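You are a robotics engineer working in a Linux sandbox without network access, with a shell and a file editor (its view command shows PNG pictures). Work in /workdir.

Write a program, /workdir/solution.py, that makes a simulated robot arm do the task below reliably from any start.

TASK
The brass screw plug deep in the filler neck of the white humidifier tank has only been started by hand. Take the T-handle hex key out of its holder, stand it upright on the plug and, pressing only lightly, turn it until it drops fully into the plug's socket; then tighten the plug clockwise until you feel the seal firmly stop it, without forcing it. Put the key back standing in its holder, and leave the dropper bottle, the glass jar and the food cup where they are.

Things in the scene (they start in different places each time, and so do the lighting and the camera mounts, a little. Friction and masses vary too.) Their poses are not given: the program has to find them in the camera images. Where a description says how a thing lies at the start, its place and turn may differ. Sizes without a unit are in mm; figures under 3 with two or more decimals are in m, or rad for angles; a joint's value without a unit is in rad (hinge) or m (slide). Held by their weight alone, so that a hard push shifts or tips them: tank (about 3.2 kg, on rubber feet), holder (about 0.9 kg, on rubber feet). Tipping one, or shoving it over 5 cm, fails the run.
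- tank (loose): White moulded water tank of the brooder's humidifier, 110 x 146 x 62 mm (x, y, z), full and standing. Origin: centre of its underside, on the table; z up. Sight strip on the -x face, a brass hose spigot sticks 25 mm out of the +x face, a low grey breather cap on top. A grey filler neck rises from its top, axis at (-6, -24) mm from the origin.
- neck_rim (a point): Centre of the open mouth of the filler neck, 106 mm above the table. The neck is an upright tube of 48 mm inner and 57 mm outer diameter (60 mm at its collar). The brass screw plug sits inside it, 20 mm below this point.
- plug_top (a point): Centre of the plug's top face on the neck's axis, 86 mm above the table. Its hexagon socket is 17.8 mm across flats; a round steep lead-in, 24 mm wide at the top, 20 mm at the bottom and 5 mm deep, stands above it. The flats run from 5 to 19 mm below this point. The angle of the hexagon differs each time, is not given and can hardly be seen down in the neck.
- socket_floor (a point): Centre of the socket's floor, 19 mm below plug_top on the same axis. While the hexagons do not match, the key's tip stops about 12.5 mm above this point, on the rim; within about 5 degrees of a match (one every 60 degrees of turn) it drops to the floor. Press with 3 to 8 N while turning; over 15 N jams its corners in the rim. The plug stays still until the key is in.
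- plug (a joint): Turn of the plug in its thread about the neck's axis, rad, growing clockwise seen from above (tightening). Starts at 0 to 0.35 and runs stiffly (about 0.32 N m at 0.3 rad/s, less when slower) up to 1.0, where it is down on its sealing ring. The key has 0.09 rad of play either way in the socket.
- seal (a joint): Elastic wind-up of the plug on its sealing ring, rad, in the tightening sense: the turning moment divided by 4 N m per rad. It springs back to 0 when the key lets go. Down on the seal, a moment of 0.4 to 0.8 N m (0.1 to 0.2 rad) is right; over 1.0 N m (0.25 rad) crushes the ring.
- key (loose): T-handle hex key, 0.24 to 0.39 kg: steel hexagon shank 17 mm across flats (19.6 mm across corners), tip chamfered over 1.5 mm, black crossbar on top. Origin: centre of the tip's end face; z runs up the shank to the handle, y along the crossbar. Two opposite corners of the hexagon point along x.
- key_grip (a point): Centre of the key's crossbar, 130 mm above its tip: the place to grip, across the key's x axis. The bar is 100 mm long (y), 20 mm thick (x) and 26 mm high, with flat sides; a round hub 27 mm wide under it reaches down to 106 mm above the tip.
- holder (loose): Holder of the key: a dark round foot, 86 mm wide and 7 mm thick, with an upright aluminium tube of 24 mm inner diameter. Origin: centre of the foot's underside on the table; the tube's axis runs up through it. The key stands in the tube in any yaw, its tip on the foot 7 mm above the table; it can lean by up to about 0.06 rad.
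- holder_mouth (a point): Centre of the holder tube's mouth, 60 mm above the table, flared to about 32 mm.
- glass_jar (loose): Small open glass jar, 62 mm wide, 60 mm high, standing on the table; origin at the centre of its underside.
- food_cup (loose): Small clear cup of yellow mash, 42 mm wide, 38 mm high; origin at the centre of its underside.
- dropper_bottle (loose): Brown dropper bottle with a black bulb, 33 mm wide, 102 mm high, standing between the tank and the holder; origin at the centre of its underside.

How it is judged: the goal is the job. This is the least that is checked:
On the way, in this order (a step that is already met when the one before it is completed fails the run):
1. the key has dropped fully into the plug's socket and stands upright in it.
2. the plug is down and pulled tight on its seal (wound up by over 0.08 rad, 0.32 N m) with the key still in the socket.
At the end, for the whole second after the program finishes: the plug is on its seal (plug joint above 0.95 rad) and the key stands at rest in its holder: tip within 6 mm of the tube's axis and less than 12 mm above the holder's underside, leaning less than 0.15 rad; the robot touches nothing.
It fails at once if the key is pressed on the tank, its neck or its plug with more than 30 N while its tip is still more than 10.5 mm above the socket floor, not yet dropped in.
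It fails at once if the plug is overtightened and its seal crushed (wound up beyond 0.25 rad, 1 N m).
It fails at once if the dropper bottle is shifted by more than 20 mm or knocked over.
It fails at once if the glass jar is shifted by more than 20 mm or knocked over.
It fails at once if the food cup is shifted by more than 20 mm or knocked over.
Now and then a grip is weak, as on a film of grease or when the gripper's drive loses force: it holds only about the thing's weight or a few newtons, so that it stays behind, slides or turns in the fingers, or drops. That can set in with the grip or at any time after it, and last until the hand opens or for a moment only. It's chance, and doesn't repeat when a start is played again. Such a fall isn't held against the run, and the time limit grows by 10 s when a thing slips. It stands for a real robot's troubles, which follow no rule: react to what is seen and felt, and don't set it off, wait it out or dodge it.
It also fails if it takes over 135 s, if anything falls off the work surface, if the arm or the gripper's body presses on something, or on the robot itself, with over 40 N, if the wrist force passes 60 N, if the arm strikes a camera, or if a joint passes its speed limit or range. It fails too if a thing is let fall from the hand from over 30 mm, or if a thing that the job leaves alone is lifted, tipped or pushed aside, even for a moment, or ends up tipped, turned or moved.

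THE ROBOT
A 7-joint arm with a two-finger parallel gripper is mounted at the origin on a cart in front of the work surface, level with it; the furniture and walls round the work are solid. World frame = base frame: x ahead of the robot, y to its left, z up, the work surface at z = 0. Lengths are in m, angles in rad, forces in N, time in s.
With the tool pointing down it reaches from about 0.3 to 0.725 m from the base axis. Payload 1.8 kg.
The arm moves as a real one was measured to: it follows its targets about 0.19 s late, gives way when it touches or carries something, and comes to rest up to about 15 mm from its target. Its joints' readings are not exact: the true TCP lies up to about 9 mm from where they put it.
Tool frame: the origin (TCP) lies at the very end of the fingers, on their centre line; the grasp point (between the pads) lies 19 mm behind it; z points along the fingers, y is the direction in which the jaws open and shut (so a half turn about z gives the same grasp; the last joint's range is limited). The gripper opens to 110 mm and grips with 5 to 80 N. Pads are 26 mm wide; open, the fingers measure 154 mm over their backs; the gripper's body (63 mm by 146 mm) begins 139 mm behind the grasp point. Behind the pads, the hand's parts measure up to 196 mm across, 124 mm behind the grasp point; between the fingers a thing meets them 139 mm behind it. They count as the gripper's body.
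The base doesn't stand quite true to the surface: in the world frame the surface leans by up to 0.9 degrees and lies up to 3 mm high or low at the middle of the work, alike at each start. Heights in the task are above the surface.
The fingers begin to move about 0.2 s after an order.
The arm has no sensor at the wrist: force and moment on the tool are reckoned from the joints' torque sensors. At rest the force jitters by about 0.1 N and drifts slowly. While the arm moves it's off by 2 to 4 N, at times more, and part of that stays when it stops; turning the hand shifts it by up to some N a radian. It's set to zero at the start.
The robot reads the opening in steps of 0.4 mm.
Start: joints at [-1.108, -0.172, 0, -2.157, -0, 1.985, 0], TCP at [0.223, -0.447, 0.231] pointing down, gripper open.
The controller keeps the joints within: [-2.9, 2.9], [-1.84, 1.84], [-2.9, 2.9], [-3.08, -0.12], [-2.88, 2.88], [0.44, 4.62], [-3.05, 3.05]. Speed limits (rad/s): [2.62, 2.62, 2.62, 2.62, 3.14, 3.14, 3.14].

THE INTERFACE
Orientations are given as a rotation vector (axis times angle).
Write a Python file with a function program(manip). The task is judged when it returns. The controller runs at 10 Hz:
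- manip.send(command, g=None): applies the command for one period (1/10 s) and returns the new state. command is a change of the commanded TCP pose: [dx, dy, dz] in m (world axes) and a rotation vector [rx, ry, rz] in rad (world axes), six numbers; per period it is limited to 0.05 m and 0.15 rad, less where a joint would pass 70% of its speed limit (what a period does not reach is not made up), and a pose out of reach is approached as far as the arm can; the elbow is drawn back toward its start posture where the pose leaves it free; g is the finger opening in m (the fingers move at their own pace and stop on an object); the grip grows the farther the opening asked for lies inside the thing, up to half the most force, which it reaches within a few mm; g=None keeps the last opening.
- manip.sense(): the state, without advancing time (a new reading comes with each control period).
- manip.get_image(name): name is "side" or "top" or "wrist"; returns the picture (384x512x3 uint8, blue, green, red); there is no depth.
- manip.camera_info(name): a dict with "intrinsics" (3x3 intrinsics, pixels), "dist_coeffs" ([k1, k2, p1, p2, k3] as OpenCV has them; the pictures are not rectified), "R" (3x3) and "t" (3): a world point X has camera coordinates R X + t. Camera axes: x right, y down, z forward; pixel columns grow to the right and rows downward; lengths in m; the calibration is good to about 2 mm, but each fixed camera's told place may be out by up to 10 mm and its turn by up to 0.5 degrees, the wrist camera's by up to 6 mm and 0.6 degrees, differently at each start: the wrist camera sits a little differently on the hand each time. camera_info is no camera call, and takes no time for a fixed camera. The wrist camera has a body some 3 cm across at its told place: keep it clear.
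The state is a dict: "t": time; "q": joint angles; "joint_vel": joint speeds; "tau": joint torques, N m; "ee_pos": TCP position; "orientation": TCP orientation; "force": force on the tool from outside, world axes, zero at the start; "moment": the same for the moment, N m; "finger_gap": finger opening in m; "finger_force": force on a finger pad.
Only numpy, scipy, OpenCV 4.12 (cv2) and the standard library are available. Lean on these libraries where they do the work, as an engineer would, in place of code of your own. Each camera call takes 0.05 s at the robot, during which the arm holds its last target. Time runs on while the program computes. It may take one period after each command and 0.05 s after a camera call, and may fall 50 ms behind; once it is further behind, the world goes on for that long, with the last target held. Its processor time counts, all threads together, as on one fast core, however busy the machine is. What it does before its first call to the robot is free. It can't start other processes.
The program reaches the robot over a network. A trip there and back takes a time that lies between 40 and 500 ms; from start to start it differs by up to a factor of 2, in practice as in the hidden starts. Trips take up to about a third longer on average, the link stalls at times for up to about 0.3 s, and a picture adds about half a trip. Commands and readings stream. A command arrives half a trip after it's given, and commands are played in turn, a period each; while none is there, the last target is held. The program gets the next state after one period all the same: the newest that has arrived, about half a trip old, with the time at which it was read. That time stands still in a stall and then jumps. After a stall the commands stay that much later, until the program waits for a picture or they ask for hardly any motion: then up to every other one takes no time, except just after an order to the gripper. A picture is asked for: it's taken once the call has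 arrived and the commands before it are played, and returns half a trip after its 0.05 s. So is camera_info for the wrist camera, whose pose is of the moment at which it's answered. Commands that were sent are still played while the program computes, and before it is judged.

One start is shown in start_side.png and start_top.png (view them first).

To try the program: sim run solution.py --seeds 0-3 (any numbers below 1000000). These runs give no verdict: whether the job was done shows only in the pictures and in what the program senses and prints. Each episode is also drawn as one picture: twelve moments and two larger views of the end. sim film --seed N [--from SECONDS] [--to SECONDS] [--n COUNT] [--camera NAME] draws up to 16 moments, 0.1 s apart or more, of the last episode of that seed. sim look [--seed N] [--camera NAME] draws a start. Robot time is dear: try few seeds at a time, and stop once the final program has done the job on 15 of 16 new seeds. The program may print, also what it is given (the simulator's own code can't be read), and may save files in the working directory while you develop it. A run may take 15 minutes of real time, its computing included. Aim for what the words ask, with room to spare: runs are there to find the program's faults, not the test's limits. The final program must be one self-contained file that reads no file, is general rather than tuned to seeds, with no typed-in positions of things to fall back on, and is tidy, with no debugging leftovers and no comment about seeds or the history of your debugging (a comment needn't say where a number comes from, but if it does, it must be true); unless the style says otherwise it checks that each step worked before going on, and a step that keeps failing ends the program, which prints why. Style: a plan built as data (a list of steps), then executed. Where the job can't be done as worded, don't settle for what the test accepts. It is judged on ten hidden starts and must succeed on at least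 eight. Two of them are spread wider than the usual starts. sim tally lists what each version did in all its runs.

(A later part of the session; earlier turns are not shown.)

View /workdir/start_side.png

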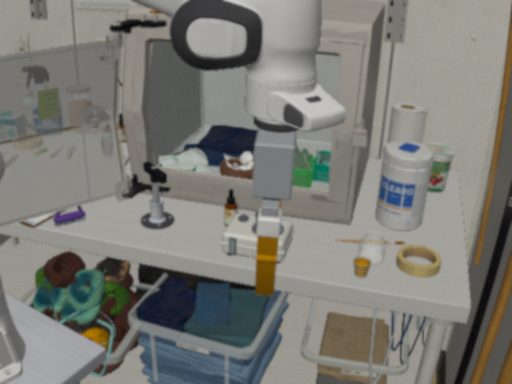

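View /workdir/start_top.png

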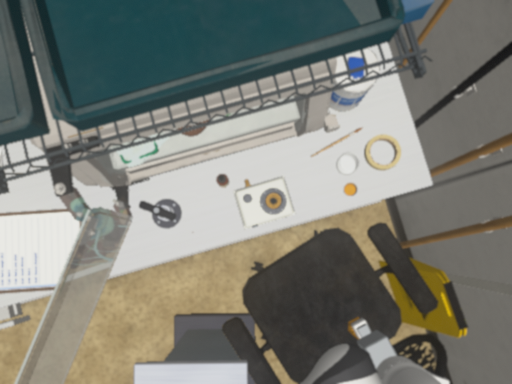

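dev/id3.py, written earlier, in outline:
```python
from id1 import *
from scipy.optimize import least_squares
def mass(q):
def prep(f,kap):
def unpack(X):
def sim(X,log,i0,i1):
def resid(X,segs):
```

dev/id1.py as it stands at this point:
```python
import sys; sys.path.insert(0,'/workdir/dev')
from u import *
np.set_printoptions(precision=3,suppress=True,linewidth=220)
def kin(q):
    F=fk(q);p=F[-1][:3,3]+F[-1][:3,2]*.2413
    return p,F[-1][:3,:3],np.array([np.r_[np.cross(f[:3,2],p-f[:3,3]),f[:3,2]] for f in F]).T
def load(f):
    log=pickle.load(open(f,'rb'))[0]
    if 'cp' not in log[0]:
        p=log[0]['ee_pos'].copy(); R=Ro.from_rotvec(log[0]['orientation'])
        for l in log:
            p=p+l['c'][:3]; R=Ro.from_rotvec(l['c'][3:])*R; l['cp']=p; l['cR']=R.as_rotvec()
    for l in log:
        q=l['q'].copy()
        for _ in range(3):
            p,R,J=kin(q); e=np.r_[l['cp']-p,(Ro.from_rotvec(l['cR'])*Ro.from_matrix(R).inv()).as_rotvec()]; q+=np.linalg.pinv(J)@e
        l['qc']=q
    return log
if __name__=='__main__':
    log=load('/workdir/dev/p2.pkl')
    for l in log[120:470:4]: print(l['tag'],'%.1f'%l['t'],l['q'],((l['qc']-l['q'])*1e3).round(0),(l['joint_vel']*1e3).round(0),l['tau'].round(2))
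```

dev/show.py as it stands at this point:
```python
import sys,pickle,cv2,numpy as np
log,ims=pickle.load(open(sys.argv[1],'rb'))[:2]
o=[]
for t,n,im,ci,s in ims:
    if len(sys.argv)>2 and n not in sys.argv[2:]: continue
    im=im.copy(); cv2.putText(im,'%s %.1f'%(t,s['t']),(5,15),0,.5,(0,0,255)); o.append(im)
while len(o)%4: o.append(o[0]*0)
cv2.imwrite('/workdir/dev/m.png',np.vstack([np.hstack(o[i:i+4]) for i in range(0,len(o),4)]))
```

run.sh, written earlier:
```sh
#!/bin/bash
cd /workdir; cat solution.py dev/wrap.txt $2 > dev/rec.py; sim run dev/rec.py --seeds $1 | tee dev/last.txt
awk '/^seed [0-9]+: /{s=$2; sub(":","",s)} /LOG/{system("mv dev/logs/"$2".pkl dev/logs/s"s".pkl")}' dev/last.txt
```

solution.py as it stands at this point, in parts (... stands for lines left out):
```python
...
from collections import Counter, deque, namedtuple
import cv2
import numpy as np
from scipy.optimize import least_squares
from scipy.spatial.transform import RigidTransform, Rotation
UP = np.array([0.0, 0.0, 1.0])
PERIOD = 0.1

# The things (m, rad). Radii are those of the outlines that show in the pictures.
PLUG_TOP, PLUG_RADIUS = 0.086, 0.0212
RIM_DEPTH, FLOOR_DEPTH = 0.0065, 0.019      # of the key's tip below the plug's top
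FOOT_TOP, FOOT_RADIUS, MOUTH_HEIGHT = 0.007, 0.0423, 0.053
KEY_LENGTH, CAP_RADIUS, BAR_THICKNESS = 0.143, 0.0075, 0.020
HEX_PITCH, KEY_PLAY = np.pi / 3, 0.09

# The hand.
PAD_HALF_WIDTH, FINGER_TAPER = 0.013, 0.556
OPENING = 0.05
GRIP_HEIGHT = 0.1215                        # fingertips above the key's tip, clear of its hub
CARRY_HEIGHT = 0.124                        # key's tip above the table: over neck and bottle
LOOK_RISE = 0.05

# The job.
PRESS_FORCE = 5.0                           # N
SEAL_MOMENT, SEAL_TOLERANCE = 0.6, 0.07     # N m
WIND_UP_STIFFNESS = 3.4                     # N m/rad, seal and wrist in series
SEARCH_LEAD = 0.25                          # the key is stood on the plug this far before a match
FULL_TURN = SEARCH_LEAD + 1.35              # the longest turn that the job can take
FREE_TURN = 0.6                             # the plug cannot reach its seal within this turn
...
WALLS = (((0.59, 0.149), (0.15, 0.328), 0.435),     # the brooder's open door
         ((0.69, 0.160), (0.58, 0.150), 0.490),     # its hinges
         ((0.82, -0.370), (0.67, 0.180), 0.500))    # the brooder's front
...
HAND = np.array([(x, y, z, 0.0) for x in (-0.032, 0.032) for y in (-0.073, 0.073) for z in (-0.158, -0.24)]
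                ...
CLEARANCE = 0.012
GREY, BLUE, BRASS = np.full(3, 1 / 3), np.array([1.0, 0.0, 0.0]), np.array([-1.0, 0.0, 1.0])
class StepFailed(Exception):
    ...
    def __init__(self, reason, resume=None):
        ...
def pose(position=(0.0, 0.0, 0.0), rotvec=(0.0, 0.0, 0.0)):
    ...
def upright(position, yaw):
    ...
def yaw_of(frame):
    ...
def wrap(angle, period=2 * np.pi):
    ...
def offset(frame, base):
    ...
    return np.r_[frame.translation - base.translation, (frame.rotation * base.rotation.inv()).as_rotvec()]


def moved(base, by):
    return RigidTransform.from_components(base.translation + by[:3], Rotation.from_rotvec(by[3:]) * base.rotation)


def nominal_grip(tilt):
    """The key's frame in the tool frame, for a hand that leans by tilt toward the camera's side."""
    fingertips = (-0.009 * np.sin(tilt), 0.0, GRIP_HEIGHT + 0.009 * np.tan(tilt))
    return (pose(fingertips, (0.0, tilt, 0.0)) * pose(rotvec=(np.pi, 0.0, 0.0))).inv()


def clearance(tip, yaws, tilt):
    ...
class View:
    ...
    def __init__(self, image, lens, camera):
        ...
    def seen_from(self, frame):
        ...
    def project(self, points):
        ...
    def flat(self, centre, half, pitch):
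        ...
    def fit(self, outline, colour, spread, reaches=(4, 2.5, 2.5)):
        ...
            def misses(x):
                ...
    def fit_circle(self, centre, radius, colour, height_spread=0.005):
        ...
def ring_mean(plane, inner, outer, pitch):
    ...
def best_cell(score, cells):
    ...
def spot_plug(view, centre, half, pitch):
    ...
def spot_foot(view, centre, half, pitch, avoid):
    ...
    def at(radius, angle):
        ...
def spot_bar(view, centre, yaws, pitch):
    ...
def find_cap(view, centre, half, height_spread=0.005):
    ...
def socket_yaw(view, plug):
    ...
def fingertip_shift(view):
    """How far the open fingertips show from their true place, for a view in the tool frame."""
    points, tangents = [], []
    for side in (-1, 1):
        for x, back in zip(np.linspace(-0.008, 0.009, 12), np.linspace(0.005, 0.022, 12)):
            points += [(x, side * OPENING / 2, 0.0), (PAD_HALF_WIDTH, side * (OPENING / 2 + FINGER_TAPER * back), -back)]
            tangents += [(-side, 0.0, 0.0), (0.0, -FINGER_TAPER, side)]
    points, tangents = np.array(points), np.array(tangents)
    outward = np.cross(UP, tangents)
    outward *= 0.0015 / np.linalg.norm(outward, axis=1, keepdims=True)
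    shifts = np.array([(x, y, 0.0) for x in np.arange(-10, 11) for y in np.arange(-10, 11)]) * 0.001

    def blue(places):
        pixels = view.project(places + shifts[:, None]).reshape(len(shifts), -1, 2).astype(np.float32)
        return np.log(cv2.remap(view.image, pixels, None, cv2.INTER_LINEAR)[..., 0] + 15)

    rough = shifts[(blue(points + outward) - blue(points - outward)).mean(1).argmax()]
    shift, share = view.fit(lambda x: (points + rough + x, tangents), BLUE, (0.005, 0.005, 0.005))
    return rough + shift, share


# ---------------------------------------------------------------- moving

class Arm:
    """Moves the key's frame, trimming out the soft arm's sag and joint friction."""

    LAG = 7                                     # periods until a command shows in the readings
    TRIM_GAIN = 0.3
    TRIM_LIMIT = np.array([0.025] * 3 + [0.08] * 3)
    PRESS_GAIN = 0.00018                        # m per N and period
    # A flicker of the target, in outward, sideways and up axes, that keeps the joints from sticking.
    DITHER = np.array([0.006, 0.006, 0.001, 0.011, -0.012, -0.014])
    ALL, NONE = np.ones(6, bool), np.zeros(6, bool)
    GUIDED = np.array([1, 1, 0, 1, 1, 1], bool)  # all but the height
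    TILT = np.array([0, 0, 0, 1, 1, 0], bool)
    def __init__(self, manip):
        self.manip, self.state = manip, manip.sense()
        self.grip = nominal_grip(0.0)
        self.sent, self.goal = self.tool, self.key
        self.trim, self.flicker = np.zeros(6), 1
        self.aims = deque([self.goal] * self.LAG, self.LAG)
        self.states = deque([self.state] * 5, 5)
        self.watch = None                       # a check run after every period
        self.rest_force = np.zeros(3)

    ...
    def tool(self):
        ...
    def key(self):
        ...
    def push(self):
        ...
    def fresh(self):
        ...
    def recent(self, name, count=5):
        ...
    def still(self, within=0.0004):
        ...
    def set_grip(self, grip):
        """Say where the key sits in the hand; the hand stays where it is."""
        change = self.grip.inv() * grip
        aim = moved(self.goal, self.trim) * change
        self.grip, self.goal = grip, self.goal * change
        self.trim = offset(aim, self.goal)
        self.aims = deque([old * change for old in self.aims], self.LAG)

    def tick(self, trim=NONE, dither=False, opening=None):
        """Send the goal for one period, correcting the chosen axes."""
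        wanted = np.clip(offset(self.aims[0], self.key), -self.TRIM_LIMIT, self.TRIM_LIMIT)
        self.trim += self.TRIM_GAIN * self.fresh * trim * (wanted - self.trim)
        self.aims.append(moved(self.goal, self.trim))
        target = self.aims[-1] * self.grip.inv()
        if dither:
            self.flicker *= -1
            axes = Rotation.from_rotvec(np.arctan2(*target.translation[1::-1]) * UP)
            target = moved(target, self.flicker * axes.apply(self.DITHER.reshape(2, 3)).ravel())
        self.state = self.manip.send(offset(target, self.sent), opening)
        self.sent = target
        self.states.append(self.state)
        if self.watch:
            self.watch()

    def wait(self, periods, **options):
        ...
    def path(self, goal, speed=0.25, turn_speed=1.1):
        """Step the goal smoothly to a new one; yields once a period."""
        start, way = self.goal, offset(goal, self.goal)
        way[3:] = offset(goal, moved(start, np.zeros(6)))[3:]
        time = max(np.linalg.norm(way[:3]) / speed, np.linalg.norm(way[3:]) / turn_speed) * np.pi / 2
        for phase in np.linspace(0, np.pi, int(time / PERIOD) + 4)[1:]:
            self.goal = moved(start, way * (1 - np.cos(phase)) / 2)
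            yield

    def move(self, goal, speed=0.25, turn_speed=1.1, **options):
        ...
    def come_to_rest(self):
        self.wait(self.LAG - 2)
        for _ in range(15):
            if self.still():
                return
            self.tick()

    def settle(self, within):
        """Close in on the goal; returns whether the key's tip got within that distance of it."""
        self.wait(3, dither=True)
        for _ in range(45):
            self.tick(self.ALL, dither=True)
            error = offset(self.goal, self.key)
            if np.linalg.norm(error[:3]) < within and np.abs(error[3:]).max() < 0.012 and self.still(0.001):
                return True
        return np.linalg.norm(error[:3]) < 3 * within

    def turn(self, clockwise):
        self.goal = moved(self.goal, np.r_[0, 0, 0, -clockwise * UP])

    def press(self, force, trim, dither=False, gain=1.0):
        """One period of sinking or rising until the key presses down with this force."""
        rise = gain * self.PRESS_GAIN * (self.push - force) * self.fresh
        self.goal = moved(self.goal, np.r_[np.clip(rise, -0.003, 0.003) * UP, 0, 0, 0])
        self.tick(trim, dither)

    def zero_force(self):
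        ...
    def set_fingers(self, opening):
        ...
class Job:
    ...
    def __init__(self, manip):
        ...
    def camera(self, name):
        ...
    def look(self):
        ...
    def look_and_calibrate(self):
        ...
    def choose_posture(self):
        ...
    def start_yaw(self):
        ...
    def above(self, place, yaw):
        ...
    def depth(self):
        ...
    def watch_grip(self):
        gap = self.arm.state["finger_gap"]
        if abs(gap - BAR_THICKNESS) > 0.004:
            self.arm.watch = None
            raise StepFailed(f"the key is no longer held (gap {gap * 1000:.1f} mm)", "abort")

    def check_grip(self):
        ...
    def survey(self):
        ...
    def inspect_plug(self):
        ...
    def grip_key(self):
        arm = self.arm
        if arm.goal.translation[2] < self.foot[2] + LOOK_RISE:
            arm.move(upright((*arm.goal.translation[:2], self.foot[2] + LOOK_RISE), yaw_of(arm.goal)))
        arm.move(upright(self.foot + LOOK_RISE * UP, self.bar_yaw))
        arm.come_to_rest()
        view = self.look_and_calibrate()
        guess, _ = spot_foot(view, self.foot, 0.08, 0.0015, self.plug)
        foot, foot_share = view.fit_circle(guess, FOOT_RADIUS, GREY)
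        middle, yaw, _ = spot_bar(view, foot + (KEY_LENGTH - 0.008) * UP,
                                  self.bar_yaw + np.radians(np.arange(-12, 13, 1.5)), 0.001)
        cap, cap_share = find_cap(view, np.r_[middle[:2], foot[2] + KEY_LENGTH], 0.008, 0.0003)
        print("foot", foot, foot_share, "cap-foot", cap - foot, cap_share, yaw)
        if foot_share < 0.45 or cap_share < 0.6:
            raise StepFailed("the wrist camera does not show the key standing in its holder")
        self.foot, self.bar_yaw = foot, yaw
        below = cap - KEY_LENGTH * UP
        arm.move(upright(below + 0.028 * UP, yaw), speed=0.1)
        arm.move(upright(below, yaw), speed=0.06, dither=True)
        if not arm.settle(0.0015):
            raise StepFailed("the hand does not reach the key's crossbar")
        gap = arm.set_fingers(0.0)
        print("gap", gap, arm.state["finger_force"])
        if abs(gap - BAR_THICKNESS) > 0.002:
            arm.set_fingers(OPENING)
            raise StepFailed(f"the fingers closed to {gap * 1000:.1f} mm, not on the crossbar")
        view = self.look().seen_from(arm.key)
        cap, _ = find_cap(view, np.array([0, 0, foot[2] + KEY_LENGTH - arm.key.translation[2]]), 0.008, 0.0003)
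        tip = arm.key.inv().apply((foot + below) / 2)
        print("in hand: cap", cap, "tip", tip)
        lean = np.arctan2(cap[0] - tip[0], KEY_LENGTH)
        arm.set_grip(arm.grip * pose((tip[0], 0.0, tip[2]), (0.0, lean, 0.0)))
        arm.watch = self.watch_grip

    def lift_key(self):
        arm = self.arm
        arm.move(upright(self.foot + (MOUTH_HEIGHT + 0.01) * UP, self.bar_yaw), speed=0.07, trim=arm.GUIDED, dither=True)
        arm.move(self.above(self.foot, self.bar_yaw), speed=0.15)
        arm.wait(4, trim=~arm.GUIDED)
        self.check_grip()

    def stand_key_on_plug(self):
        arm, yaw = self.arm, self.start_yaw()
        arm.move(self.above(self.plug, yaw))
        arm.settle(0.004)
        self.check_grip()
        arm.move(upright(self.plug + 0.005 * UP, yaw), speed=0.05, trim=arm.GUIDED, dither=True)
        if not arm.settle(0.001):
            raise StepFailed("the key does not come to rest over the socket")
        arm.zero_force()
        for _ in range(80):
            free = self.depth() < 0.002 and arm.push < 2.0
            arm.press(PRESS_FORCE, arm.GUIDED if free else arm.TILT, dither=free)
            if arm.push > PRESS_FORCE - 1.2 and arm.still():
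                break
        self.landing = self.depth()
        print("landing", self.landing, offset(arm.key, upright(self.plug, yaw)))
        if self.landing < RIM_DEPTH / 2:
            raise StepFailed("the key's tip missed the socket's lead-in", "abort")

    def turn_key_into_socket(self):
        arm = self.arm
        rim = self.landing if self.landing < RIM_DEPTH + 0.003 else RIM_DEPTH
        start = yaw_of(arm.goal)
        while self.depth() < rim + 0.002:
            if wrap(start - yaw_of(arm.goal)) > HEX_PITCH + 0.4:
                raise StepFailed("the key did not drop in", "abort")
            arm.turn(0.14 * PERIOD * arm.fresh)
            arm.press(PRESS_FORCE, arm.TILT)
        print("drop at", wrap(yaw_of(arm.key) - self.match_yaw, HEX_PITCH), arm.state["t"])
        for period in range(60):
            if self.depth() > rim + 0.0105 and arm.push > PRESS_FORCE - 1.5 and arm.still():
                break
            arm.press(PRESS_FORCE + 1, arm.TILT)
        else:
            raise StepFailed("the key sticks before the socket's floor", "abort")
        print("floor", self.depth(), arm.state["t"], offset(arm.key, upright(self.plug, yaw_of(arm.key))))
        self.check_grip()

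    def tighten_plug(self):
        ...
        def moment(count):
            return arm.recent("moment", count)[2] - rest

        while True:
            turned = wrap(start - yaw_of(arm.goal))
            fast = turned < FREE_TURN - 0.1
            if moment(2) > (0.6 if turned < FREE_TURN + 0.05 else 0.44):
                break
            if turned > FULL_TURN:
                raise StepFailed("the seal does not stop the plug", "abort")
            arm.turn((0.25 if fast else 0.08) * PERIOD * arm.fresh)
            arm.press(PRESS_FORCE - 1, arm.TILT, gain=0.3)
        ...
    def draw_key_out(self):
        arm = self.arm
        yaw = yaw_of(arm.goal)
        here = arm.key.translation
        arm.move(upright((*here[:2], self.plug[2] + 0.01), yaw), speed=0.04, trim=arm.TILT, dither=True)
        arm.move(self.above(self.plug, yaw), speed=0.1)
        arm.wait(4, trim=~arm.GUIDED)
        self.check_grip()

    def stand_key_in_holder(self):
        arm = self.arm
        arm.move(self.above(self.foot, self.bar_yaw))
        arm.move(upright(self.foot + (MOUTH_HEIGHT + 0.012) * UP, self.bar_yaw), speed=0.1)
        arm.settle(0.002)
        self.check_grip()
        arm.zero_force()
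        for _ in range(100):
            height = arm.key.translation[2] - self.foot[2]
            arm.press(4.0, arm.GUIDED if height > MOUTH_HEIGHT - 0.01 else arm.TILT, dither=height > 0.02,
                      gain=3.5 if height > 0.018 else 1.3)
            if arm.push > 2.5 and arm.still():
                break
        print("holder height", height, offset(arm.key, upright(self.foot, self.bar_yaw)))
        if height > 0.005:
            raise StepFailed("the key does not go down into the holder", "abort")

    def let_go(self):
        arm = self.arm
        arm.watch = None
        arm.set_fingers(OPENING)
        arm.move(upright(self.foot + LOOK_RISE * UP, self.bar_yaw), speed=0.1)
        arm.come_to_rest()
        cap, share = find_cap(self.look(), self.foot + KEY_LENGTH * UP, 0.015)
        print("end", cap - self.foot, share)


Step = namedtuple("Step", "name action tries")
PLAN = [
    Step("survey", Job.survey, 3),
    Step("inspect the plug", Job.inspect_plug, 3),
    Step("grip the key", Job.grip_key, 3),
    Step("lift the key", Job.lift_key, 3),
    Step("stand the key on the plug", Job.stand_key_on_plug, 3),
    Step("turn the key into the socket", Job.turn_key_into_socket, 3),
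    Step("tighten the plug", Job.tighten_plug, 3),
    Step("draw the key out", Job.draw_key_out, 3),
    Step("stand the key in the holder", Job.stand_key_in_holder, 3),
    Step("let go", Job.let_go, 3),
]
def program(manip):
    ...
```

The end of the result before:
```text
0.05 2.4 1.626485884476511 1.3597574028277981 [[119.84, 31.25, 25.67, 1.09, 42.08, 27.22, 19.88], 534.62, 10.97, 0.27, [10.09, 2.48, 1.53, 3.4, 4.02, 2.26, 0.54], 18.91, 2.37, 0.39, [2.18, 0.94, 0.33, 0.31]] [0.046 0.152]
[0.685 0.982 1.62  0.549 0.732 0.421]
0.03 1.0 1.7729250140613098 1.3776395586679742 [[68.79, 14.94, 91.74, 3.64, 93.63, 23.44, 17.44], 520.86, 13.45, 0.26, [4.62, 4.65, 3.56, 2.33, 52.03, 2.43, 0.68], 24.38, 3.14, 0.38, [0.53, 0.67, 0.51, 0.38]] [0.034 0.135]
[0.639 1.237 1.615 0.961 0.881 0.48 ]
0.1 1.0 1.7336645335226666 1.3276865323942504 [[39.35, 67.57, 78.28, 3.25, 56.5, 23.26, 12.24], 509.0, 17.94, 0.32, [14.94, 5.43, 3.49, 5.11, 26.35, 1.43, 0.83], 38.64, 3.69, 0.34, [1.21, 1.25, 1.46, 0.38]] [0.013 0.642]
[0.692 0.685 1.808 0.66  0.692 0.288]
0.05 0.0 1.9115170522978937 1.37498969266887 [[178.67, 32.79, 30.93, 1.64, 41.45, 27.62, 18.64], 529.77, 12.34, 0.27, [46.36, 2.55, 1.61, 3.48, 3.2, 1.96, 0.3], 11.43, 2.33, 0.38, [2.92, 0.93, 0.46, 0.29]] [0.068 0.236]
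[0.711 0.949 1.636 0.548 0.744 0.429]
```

```bash
cd /workdir/dev; cat > id4.py <<'E'
from id3 import *
import glob
def Kmat(q,Kq,Kx,Kr,off):
    p,R,J=kin(q); Jv=J[:3]+off*np.cross(J[3:].T,-R[:,2]).T
    return np.diag(Kq)+Kx*Jv.T@Jv+Kr*J[3:].T@J[3:],J
cases=[('desc far',[-.4,.575,-.023,-1.308,.035,1.857,1.512],[0,1,0,-1,0,1,0]),('desc near',[-.155,.1,0,-1.935,0,2.02,1.04],[0,1,0,-1,0,1,0]),('tang',[-.155,.1,0,-1.935,0,2.02,1.04],[1,0,1,0,0,0,1]),('roll',[-.155,.1,0,-1.935,0,2.02,1.04],[0,0,0,0,1,0,0]),('rad',[-.155,.1,0,-1.935,0,2.02,1.04],[0,1,0,1,0,0,0])]
M=[(np.array([40,30,50,25,35,25,10]),400,15,o,np.array([.8,1.2,.8,.75,.755,.75,.33])) for o in (0,.1,.24)]
for f in sorted(glob.glob('fit*_*.npy')):
    u=[a[0] for a in unpack(np.load(f)[None])]; M.append((u[0],u[1],u[2],u[3],np.r_[u[8],FR[4:]]))
for n,q,s in cases:
    print(n)
    for m in M:
        K,J=Kmat(np.array(q),*m[:4]); e=np.linalg.solve(K,m[4]*s); print('  ',(e*1e3).round(0),(J@e*1e3).round(1), 'kz',round(1/(J@np.linalg.solve(K,J.T))[2,2]))
E
python3 id4.py
```

```text
desc far
   [  0.   2.   0. -11.   0.  20.  -0.] [ 2.1 -0.9 -4.9 -2.8 -6.1 -0.2] kz 479
   [  0.   2.   0. -10.   0.  22.  -0.] [ 2.9 -1.3 -4.7 -3.8 -8.3 -0.3] kz 475
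   [ 0.  3. -0. -9.  0. 25. -0.] [  4.4  -2.   -4.4  -5.6 -11.9  -0.4] kz 476
   [  0.  -2.   0. -12.   0.  26.  -0.] [  4.3  -2.   -2.5  -6.6 -14.4  -0.4] kz 571
   [ 0.  4.  0. -2.  0. 22. -0.] [  5.4  -2.5  -2.4  -6.3 -13.6  -0.4] kz 587
   [ 0.  4.  0. -3.  0. 22. -0.] [  5.4  -2.5  -2.4  -6.5 -13.9  -0.4] kz 588
   [ 0.  5. -0. -2.  0. 24. -0.] [  6.   -2.8  -3.1  -7.  -14.9  -0.4] kz 583
desc near
   [-0.  5.  0. -9. -0. 21.  0.] [ 2.3 -0.4 -5.5 -1.  -6.2  0. ] kz 513
   [-0.  5. -0. -9. -0. 23. -0.] [ 3.1 -0.5 -5.3 -1.3 -8.4  0. ] kz 504
   [-0.  6. -0. -8.  0. 26. -0.] [  4.8  -0.7  -4.9  -1.9 -12.2   0. ] kz 499
   [ 0.  2. -0. -8.  0. 26. -0.] [  5.1  -0.8  -2.7  -2.5 -15.9   0. ] kz 581
   [ 0.  5. -0. -3.  0. 22. -0.] [  5.7  -0.9  -2.6  -2.2 -13.9   0. ] kz 599
   [ 0.  5. -0. -3.  0. 23. -0.] [  5.7  -0.9  -2.7  -2.2 -14.2   0. ] kz 600
   [-0.  7. -0. -3.  0. 25. -0.] [  6.5  -1.   -3.2  -2.4 -15.3   0. ] kz 596
tang
   [ 5. -0.  4. -0. -8. -0. 21.] [ 0.5  3.   0.  -7.3  1.1 -7.9] kz 513
   [ 4. -0.  4. -0. -6. -0. 20.] [ 0.4  2.7  0.  -5.7  0.9 -8.9] kz 504
   [ 3. -0.  3. -0. -3. -0. 18.] [  0.4   2.8   0.   -2.8   0.4 -10. ] kz 499
   [ 2. -0.  1. -0. -1.  0. 12.] [ 0.2  1.5 -0.  -0.8  0.1 -8.7] kz 581
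   [12. -0. -8. -0. -1.  0. 13.] [ 0.3  2.1  0.  -2.2  0.3 -7.6] kz 599
   [ 13.  -0. -10.  -0.  -1.  -0.  12.] [ 0.2  1.6  0.  -2.3  0.4 -7.9] kz 600
   [ 2. -0.  5. -0. -1.  0. 15.] [ 0.6  4.1 -0.  -0.3  0.  -7.8] kz 596
roll
   [-3. -0. -3. -0. 14.  0. -7.] [ 0.1  0.7 -0.  11.9 -1.9 -4.6] kz 513
   [-2. -0. -2.  0. 15. -0. -6.] [ 0.3  1.9 -0.  12.8 -2.  -4.2] kz 504
   [-0. -0. -1. -0. 15. -0. -5.] [ 0.6  3.6 -0.  13.6 -2.1 -3.3] kz 499
   [-0.  0. -0. -0.  7. -0. -1.] [ 0.3  1.8 -0.   6.3 -1.  -2. ] kz 581
   [ 0.  0. -0. -0. 14. -0. -3.] [ 0.6  3.6 -0.  12.6 -2.  -4.2] kz 599
   [-0.  0. -1. -0. 14. -0. -2.] [ 0.6  3.6 -0.  12.7 -2.  -4.6] kz 600
   [ 0.  0. -0. -0. 10.  0. -3.] [ 0.5  3.  -0.   9.3 -1.4 -1.8] kz 596
rad
   [ -0.  23.  -0.  26.  -0. -13.   0.] [ 3.9 -0.6 -2.5  1.5  9.9 -0. ] kz 513
   [ -0.  22.  -0.  24.  -0. -11.   0.] [ 3.9 -0.6 -2.1  1.3  8.4 -0. ] kz 504
   [-0. 20. -0. 23. -0. -6. -0.] [ 5.1 -0.8 -1.4  0.5  3.4 -0. ] kz 499
   [-0. 15. -0. 18. -0. -6. -0.] [ 3.9 -0.6 -0.4  0.4  2.5  0. ] kz 581
   [-0. 14. -0. 17. -0. -5. -0.] [ 3.9 -0.6 -0.5  0.3  1.6  0. ] kz 599
   [-0. 14. -0. 18. -0. -6. -0.] [ 3.9 -0.6 -0.5  0.3  2.2 -0. ] kz 600
   [-0. 13. -0. 17. -0. -4. -0.] [ 4.5 -0.7  0.1 -0.1 -0.5  0. ] kz 596
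```

```bash
cd /workdir; python3 - <<'E'
s=open('solution.py').read()
a=s.index("    # A flicker of the target"); b=s.index("    ALL, NONE")
s=s[:a]+"""    # A rough model of the joints: friction (N m), and springs in the joints and at the hand.
    FRICTION = np.array([0.9, 0.8, 0.9, 0.5, 0.65, 0.65, 0.28])
    JOINT_SPRINGS = np.diag([45.0, 30.0, 45.0, 12.0, 40.0, 25.0, 15.0])
    HAND_SPRINGS = np.diag([520.0] * 3 + [12.0] * 3)
"""+s[b:]
s=s.replace("self.trim, self.flicker = np.zeros(6), 1","self.trim = np.zeros(6)")
a=s.index("        if dither:"); b=s.index("        self.state = self.manip.send")
s=s[:a]+"        target = moved(target, self.friction_lead())\n"+s[b:]
s=s.replace("    def tick(self, trim=NONE, dither=False, opening=None):",'''    def friction_lead(self):
        """How far the target must run ahead for each joint to overcome most of its friction."""
        at_tips, at_hand = jacobian(self.state["q"], 0.0), jacobian(self.state["q"], 0.03)
        to_go = np.linalg.pinv(at_tips) @ offset(self.goal * self.grip.inv(), self.tool)
        springs = self.JOINT_SPRINGS + at_hand.T @ self.HAND_SPRINGS @ at_hand
        return at_tips @ np.linalg.solve(springs, self.FRICTION * np.clip(to_go / 0.002, -1, 1))

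    def tick(self, trim=NONE, opening=None):''')
s=s.replace('jacobian(self.state["q"], 0.0), jacobian(self.state["q"], 0.03)','jacobian(self.state["q"]), None').replace("at_tips, at_hand = jacobian(self.state[\"q\"]), None","joints = jacobian(self.state[\"q\"])").replace("at_tips","joints").replace("at_hand","joints")
s=s.replace("def nominal_grip(",'''def jacobian(angles):
    """Shift and turn of the fingertips for a turn of each joint."""
    frame, axes, origins = np.eye(4), [], []
    for (a, d, twist), angle in zip(LINKS, angles):
        cos, sin, cos_twist, sin_twist = np.cos(angle), np.sin(angle), np.cos(twist), np.sin(twist)
        frame = frame @ [[cos, -sin, 0, a],
                         [sin * cos_twist, cos * cos_twist, -sin_twist, -d * sin_twist],
                         [sin * sin_twist, cos * sin_twist, cos_twist, d * cos_twist],
                         [0, 0, 0, 1]]
        axes.append(frame[:3, 2])
        origins.append(frame[:3, 3])
    return np.hstack([np.cross(axes, origins[-1] - np.array(origins)), axes]).T


def nominal_grip(''')
s=s.replace("# The hand.\n","""# The arm, as modified Denavit-Hartenberg links (a, d, twist) up to the fingertips, and the hand.
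LINKS = ((0, 0.333, 0), (0, 0, -np.pi / 2), (0, 0.316, np.pi / 2), (0.0825, 0, np.pi / 2),
         (-0.0825, 0.384, -np.pi / 2), (0, 0, np.pi / 2), (0.088, 0.348, np.pi / 2))
""")
import re
s=s.replace(", dither=True","").replace(", dither=free","").replace(" dither=height > 0.02,","").replace(", dither=False","").replace("self.tick(trim, dither)","self.tick(trim)")
s=s.replace("abs(gap - BAR_THICKNESS) > 0.002","abs(gap - GRIP_GAP) > 0.002").replace("abs(gap - BAR_THICKNESS) > 0.004","abs(gap - GRIP_GAP) > 0.005").replace("OPENING = 0.05\n","OPENING, GRIP_GAP = 0.05, 0.018             # the pads give a little on the crossbar\n").replace(", BAR_THICKNESS = 0.143, 0.0075, 0.020"," = 0.143, 0.0075")
open('solution.py','w').write(s)
E
cat > dev/plant.py <<'E'
import sys,glob; sys.path.insert(0,'/workdir'); sys.path.insert(0,'/workdir/dev')
from id3 import *
from id1 import kin
import solution as S
from solution import upright,offset,UP
class Plant:
    def __init__(s,X,delay,load=0):
        s.u=[a[0] for a in unpack(X[None])]; s.q=np.array([-.2,.2,0,-1.8,0,2.0,1.2]); s.qc=s.q.copy(); s.v=np.zeros(7); s.H=[s.qc.copy()]*10; s.d=delay; s.t=0; s.load=load
        s.p,R,_=kin(s.q); s.R=Ro.from_matrix(R); s.mi=np.exp(X[25])
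    def sense(s):
        p,R,J=kin(s.q); return dict(t=s.t,q=s.q.copy(),ee_pos=p,orientation=Ro.from_matrix(R).as_rotvec(),force=np.zeros(3),moment=np.zeros(3),finger_gap=.05)
    def send(s,c,g=None):
        s.p=s.p+c[:3]; s.R=Ro.from_rotvec(c[3:])*s.R
        for it in range(3):
            p,R,J=kin(s.qc); P=np.linalg.pinv(J); s.qc=s.qc+P@np.r_[s.p-p,(s.R*Ro.from_matrix(R).inv()).as_rotvec()]
            if it==0: s.qc=s.qc-.06*(np.eye(7)-P@J)[:,2]*s.qc[2]
        s.H.append(s.qc); Kq,Kx,Kr,off,Dq,Dx,Dr,dl,f4=s.u; F=np.r_[f4,FR[4:]]
        p,R,J=kin(s.q); Jv=J[:3]+off*np.cross(J[3:].T,-R[:,2]).T; A=Jv.T@Jv; B=J[3:].T@J[3:]
        K=np.diag(Kq)+Kx*A+Kr*B; D=np.diag(Dq)+Dx*A+Dr*B; M=mass(s.q)*s.mi/.05; H=D+.05*K+M; v=s.v
        for k in (.25,.75):
            u=len(s.H)-2+k-(dl+s.d+.04)*10; i=int(u); qc=s.H[i]*(1-u+i)+s.H[i+1]*(u-i); tau=K@(qc-s.q)-J[2]*s.load+M@v
            for it in range(8):
                for j in range(7):
                    r=tau[j]-H[j]@v+H[j,j]*v[j]; v[j]=np.sign(r)*max(abs(r)-F[j],0)/H[j,j]
            s.q=s.q+.05*v
        s.t+=.1; return s.sense()
def trial(X,d,tgt,verbose=False):
    m=Plant(X,d,3); a=S.Arm(m); a.trim[2]=.004
    a.move(upright((*tgt,.124),-1.2)); a.wait(5)
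    a.move(upright((*tgt,.091),-1.2),speed=.05,trim=a.GUIDED); t0=m.t; a.settle(.001); t1=m.t-t0; e0=offset(a.key,a.goal)
    E=[]
    for i in range(16):
        a.goal=S.moved(a.goal,np.r_[0,0,-.0009,0,0,0]); a.tick(a.GUIDED); E.append(offset(a.key,a.goal))
    return t1,np.linalg.norm(e0[:3])*1e3,np.linalg.norm(np.array(E)[:,:2],axis=1).max()*1e3,np.abs(np.array(E)[:,3:]).max()*1e3
if __name__=='__main__':
  f0=S.Arm.FRICTION.copy()
  for k in (0,.7,1,1.2):
    S.Arm.FRICTION=f0*k
    R=np.array([[trial(np.load(f),d,t) for d in (-.1,.15) for t in ((.55,.03),(.64,-.3))] for f in sorted(glob.glob('/workdir/dev/fit*_*.npy'))])
    print(k,R.mean(1).round(1).tolist(),R.max((0,1)).round(1))
E
cd dev; OMP_NUM_THREADS=1 python3 plant.py
```

```text
0 [[3.6, 1.0, 1.8, 3.8], [2.8, 1.3, 2.3, 4.8], [4.4, 1.9, 2.3, 4.5], [4.5, 1.8, 2.1, 3.9]] [4.8 3.  3.8 7.1]
0.7 [[4.8, 2.9, 4.8, 7.9], [4.2, 2.4, 6.5, 9.3], [4.0, 2.0, 5.0, 7.4], [4.4, 2.4, 6.5, 10.5]] [ 4.8  4.5  9.3 16.6]
1 [[4.8, 4.6, 9.7, 9.5], [4.7, 4.0, 7.1, 10.7], [3.7, 3.0, 9.1, 11.3], [4.8, 3.3, 5.9, 9.8]] [ 4.8  7.6 11.4 15.1]
1.2 [[4.8, 5.6, 11.1, 9.2], [4.8, 7.0, 8.6, 8.7], [4.8, 6.3, 9.7, 10.4], [4.8, 6.4, 8.7, 10.0]] [ 4.8 11.  11.9 13.7]
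```

```bash
cd /workdir/dev; cat > plant2.py <<'E'
from plant import *
from multiprocessing import Pool
def run(cfg):
    kff,kd,gain,decay=cfg
    def lead(self):
        J=S.jacobian(self.state['q']); g=self.goal*self.grip.inv()
        if not hasattr(self,'s'): self.s=np.zeros(7); self.last=g; self.fl=1
        d=np.linalg.pinv(J)@offset(g,self.last); self.last=g
        self.s=np.clip(self.s*decay+d/.001,-1,1); self.fl*=-1
        K=self.JOINT_SPRINGS+J.T@self.HAND_SPRINGS@J
        return J@np.linalg.solve(K,self.FRICTION*(kff*self.s+kd*self.fl*np.array([1,1,1,-1,1,1,1])))
    S.Arm.friction_lead=lead; S.Arm.TRIM_GAIN=gain
    R=np.array([[trial(np.load(f),d,t) for d in (-.1,.15) for t in ((.55,.03),(.64,-.3))] for f in sorted(glob.glob('/workdir/dev/fit*_*.npy'))])
    return cfg,R.mean((0,1)).round(1),R.max((0,1)).round(1)
with Pool(4) as p:
    for r in p.imap(run,[(0,0,.3,1),(0,0,.5,1),(0,0,.2,1),(.7,0,.3,1),(1,0,.3,1),(1,0,.2,1),(1,0,.5,1),(1,0,.3,.7),(0,1,.3,1),(0,2,.3,1),(0,3,.3,1),(0,2,.2,1),(.5,1,.3,1),(.5,1,.3,.7),(0,4,.3,1),(0,3,.2,1)]): print(*r)
E
OMP_NUM_THREADS=1 python3 plant2.py
```

```text
(0, 0, 0.3, 1) [3.8 1.5 2.1 4.2] [4.8 3.  3.8 7.1]
(0, 0, 0.5, 1) [3.4 1.6 2.8 5.6] [ 4.8  3.6  4.  10.6]
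(0, 0, 0.2, 1) [3.9 1.2 1.6 3.1] [4.8 2.2 2.7 5.6]
(0.7, 0, 0.3, 1) [3.3 1.1 2.3 4.8] [ 4.8  2.   6.8 10.3]
(1, 0, 0.3, 1) [4.  1.4 2.8 6.5] [ 4.8  2.5  5.4 10.2]
(1, 0, 0.2, 1) [3.9 1.4 2.7 6.2] [ 4.8  2.4  6.  10.3]
(1, 0, 0.5, 1) [4.  1.5 3.1 6.8] [ 4.8  3.6  5.6 10.4]
(1, 0, 0.3, 0.7) [3.5 1.2 3.6 5.2] [4.8 2.6 5.6 9.2]
(0, 1, 0.3, 1) [3.7 1.5 4.1 8.5] [ 4.8  4.4  7.  15. ]
(0, 2, 0.3, 1) [4.5 1.6 2.2 3.4] [4.8 3.2 4.4 6.9]
(0, 3, 0.3, 1) [4.5 1.7 2.  3.5] [4.8 2.4 3.5 5.1]
(0, 2, 0.2, 1) [4.5 1.7 2.4 3.4] [4.8 3.8 4.7 6.9]
(0.5, 1, 0.3, 1) [ 3.9  1.2  5.6 11.4] [ 4.8  3.3  7.4 14.9]
(0.5, 1, 0.3, 0.7) [3.2 1.6 3.2 6. ] [ 4.8  4.4  6.9 14. ]
(0, 4, 0.3, 1) [4.8 2.6 2.6 4.7] [4.8 3.4 3.7 5.8]
(0, 3, 0.2, 1) [4.5 1.7 2.1 3.5] [4.8 2.4 3.5 4.9]
```

```bash
cd /workdir/dev; cat > plant3.py <<'E'
from plant import *
from multiprocessing import Pool
def tr(X,d,tgt,v,gate,pre):
    m=Plant(X,d,3); a=S.Arm(m); a.trim[2]=.004
    a.move(upright((*tgt,.124),-1.2)); a.wait(5); t0=m.t; E=[]
    if pre: a.move(upright((*tgt,.124-pre),-1.2),speed=.06)
    w=0
    while a.key.translation[2]>.083:
        h=a.key.translation[2]-.086; e=offset(a.key,a.goal); el=np.hypot(*e[:2])
        sp=v if h>.016 else .009
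        if gate and .002<h<.009 and el>gate and w<30: sp=0; w+=1
        a.goal=S.moved(a.goal,np.r_[0,0,-sp*.1,0,0,0]); a.tick(a.GUIDED)
        if h<.001: E.append(offset(a.key,a.goal))
    return m.t-t0,np.linalg.norm(np.array(E)[:,:2],axis=1).max()*1e3,np.abs(np.array(E)[:,3:]).max()*1e3
def run(cfg):
    gain,v,gate,pre,kff=cfg
    def lead(self):
        J=S.jacobian(self.state['q']); g=self.goal*self.grip.inv()
        if not hasattr(self,'s'): self.s=np.zeros(7); self.last=g; self.fl=1
        d=np.linalg.pinv(J)@offset(g,self.last); self.last=g
        self.s=np.clip(self.s+d/.001,-1,1)
        K=self.JOINT_SPRINGS+J.T@self.HAND_SPRINGS@J
        return J@np.linalg.solve(K,self.FRICTION*(kff*self.s))
    S.Arm.friction_lead=lead; S.Arm.TRIM_GAIN=gain
    R=np.array([[tr(np.load(f),d,t,v,gate,pre) for d in (-.1,.15) for t in ((.55,.03),(.64,-.3))] for f in sorted(glob.glob('/workdir/dev/fit*_*.npy'))])
    return cfg,R.mean((0,1)).round(1),R.max((0,1)).round(1)
with Pool(4) as p:
    for r in p.imap(run,[(g,v,ga,pre,k) for k in (0,.6) for g in (.2,.35) for v,pre in ((.012,0),(.02,0),(.01,.02)) for ga in (0,.0015)]): print(*r)
E
OMP_NUM_THREADS=1 python3 plant3.py
```

```text
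(0.2, 0.012, 0, 0, 0) [4.4 2.8 2.5] [4.6 5.  4.8]
(0.2, 0.012, 0.0015, 0, 0) [5.6 2.4 2.1] [7.2 5.  4.6]
(0.2, 0.02, 0, 0, 0) [3.1 3.4 4.4] [ 3.3  6.  11.8]
(0.2, 0.02, 0.0015, 0, 0) [4.1 3.4 3.8] [ 6.2  6.  11.8]
(0.2, 0.01, 0, 0.02, 0) [3.7 1.3 2. ] [3.9 3.3 3.7]
(0.2, 0.01, 0.0015, 0.02, 0) [4.4 0.9 1.4] [5.2 3.5 3. ]
(0.35, 0.012, 0, 0, 0) [4.4 1.8 2.6] [4.6 3.3 5.6]
(0.35, 0.012, 0.0015, 0, 0) [5.3 1.5 2.6] [7.2 3.1 6.7]
(0.35, 0.02, 0, 0, 0) [3.1 3.1 3.4] [3.3 5.2 7.9]
(0.35, 0.02, 0.0015, 0, 0) [3.8 3.  3.5] [5.3 5.2 7.9]
(0.35, 0.01, 0, 0.02, 0) [3.7 1.2 1.9] [3.9 4.  3.9]
(0.35, 0.01, 0.0015, 0.02, 0) [4.1 1.1 1.8] [4.9 4.1 3.9]
(0.2, 0.012, 0, 0, 0.6) [4.3 1.3 3.2] [4.4 2.5 6.3]
(0.2, 0.012, 0.0015, 0, 0.6) [5.4 1.1 3.1] [7.3 2.7 6.7]
(0.2, 0.02, 0, 0, 0.6) [3.  2.1 3.3] [3.1 3.6 5.9]
(0.2, 0.02, 0.0015, 0, 0.6) [3.6 1.9 3.2] [5.1 3.6 5.9]
(0.2, 0.01, 0, 0.02, 0.6) [3.6 1.2 2.6] [3.8 2.2 4.4]
(0.2, 0.01, 0.0015, 0.02, 0.6) [4.2 1.1 2.7] [6.5 2.3 4.3]
(0.35, 0.012, 0, 0, 0.6) [4.3 1.2 3.4] [4.4 2.8 7.2]
(0.35, 0.012, 0.0015, 0, 0.6) [4.9 0.8 2.5] [7.1 2.3 4.8]
(0.35, 0.02, 0, 0, 0.6) [3.  1.8 3.5] [3.1 4.4 6.4]
(0.35, 0.02, 0.0015, 0, 0.6) [3.5 1.6 3.6] [4.5 4.5 6.4]
(0.35, 0.01, 0, 0.02, 0.6) [3.6 1.1 2.5] [3.8 2.  4.3]
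(0.35, 0.01, 0.0015, 0.02, 0.6) [3.9 1.1 2.6] [4.9 2.  3.5]
```

```bash
cd /workdir; python3 - <<'E'
s=open('solution.py').read()
def cut(a,b,new=''):
    global s
    i=s.index(a); j=s.index(b,i); s=s[:i]+new+s[j:]
cut("# The arm, as modified","PAD_HALF","# The hand.\n")
cut("def jacobian","def nominal_grip")
cut("    # A rough model of the joints","    ALL, NONE","""    # Joint friction draws a sinking key inward and tilts it, and a rising one the other way.
    SINK_SHIFT, SINK_TILT = 0.008, 0.015
""")
cut("    def friction_lead","    def tick",'''    def preset(self, sinking):
        """Start the trim from what friction does on the way down (1), up (-1) or across (0)."""
        outward = self.goal.translation * [1, 1, 0] / np.linalg.norm(self.goal.translation[:2])
        lead = sinking * np.r_[self.SINK_SHIFT * outward, self.SINK_TILT * np.cross(outward, UP)]
        self.trim = np.where(self.GUIDED, lead, self.trim)

''')
s=s.replace("        target = moved(target, self.friction_lead())\n","")
s=s.replace("        way[3:] = offset(goal, moved(start, np.zeros(6)))[3:]\n","")
cut("    def settle","    def turn",'''    def shift(self, rise):
        self.goal = moved(self.goal, np.r_[rise * UP, 0, 0, 0])

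    def lower(self, goal, within, run_in=0.018):
        """Sink onto a goal, never rising, as friction is steady only then. Returns the miss sideways."""
        self.preset(1)
        self.move(moved(goal, np.r_[run_in * UP, 0, 0, 0]), speed=0.08)
        self.wait(2)
        for _ in range(70):
            error = offset(self.key, goal)
            miss, height = np.linalg.norm(error[:2]), error[2]
            if height < 0.0015 and miss < within:
                break
            self.shift(-PERIOD * self.fresh * np.clip(height, 0.0, 0.012))
            self.tick(self.GUIDED)
        print("  lowered", np.round(error * 1000, 1), _)
        return miss

''')
s=s.replace("self.goal = moved(self.goal, np.r_[np.clip(rise, -0.003, 0.003) * UP, 0, 0, 0])","self.shift(np.clip(rise, -0.003, 0.003))")
cut("        arm.move(upright(below + 0.028","            raise","        if arm.lower(upright(below, yaw), 0.002) > 0.004:\n")
s=s.replace("        arm.watch = self.watch_grip\n","        arm.watch = self.watch_grip\n        arm.trim[2] = 0.007\n")
cut("        arm.move(upright(self.foot + (MOUTH_HEIGHT + 0.01)","        self.check_grip","""        arm.preset(-1)
        arm.move(self.above(self.foot, self.bar_yaw), speed=0.1)
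        arm.come_to_rest()
""")
cut("        arm.move(self.above(self.plug, yaw))","            raise","""        arm.preset(0)
        arm.move(self.above(self.plug, yaw))
        arm.come_to_rest()
        self.check_grip()
        if arm.lower(upright(self.plug + 0.003 * UP, yaw), 0.0012, 0.014) > 0.003:
""")
cut("        arm.move(upright((*here[:2]","        self.check_grip","""        arm.preset(-1)
        arm.move(upright((*here[:2], self.plug[2] + 0.005), yaw), speed=0.04)
        arm.move(self.above(self.plug, yaw), speed=0.1)
        arm.come_to_rest()
""")
cut("        arm.move(self.above(self.foot, self.bar_yaw))\n","        arm.zero_force","""        arm.preset(0)
        arm.move(self.above(self.foot, self.bar_yaw))
        arm.come_to_rest()
        self.check_grip()
        arm.lower(upright(self.foot + (MOUTH_HEIGHT + 0.005) * UP, self.bar_yaw), 0.0025, 0.012)
""")
s=s.replace("arm.press(PRESS_FORCE + 1, arm.TILT)","arm.press(PRESS_FORCE + 1, arm.NONE)").replace("arm.press(PRESS_FORCE - 1, arm.TILT, gain=0.3)","arm.press(PRESS_FORCE - 1, arm.NONE, gain=0.3)")
s=s.replace("        arm.set_fingers(OPENING)\n        arm.move(upright(self.foot","        arm.set_fingers(OPENING)\n        arm.preset(-1)\n        arm.trim[2] = 0\n        arm.move(upright(self.foot")
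open('solution.py','w').write(s)
E
dev/run.sh 2; python3 dev/show.py dev/logs/s2.pkl
```

View /workdir/dev/m.png

```text
seed 2: ran (63.53 s, 0.23 s of it while the program computed)
  peaks (forces smoothed over 0.04 s; joint_speed as a share of its limit): {'wrist_N': 10.39, 'joint_speed': 0.26}
  printed:
    0.0 survey
    survey [ 0.577 -0.079  0.086] [ 0.661 -0.274  0.007] 1.1868238913561442 0.45932674 0.59906834 1.0320507
    posture [0.012 0.012 0.012 0.012] 0.0 -1.954768762233649 (np.float64(-2.950000000000001), np.float64(1.5999999999999828))
    0.0 inspect the plug
    fingers [-0.0042  0.0012  0.0001] 1.0
    plug [ 0.5734 -0.0894  0.0861] 1.0
    match 0.48244986
    4.8 grip the key
    fingers [-0.  0.  0.] 1.0
    foot [ 0.6535 -0.29    0.0065] 0.7833333333333333 cap-foot [0.0006 0.0024 0.143 ] 1.0 -1.928588823453734
      lowered [-0.9 -0.3  1.3 -1.7  1.1 -0.1] 21
    gap 0.01773 48.61795767188596
    in hand: cap [-0.0018  0.      0.1414] tip [ 0.0008 -0.0002 -0.0001]
    12.6 lift the key
    cap in hand [ 0.   0.  -1.3] 1.0
    15.9 stand the key on the plug
    cap in hand [ 0.3  0.1 -0.6] 1.0
      lowered [-0.2 -1.  -1.  -2.8  0.6  0.7] 33
    landing 0.006571685649987058 [-0.0001 -0.0005 -0.0066 -0.0007 -0.004  -0.    ]
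    27.0 turn the key into the socket
    drop at 0.13203011043898605 28.4583
    floor 0.018520312055013505 29.85 [-0.0003 -0.0004 -0.0185  0.0002 -0.0026  0.    ]
    cap in hand [ 0.2  0.1 -0.8] 1.0
    30.4 tighten the plug
    moment 0.4989354613689377 1.1612072553524726 42.45
    moment 0.5623635454268247 1.1891924703220784 43.45
    released 0.052694904973806515
    45.5 draw the key out
    cap in hand [-0.1 -0.  -1.6] 1.0
    48.8 stand the key in the holder
    cap in hand [-0.  -0.  -1.5] 1.0
      lowered [ 2.3 -0.9  1.   1.5  2.7  1.9] 11
    holder height 0.00014935750501308444 [-0.0024  0.0017  0.0001 -0.001  -0.0031 -0.0002]
    58.9 let go
    end [0.0162 0.0096 0.135 ] 0.9833333333333333
    Done.
    LOG 169325
seed 2 drawn, picture: /workdir/pics/film_5_2.png
1 run
```

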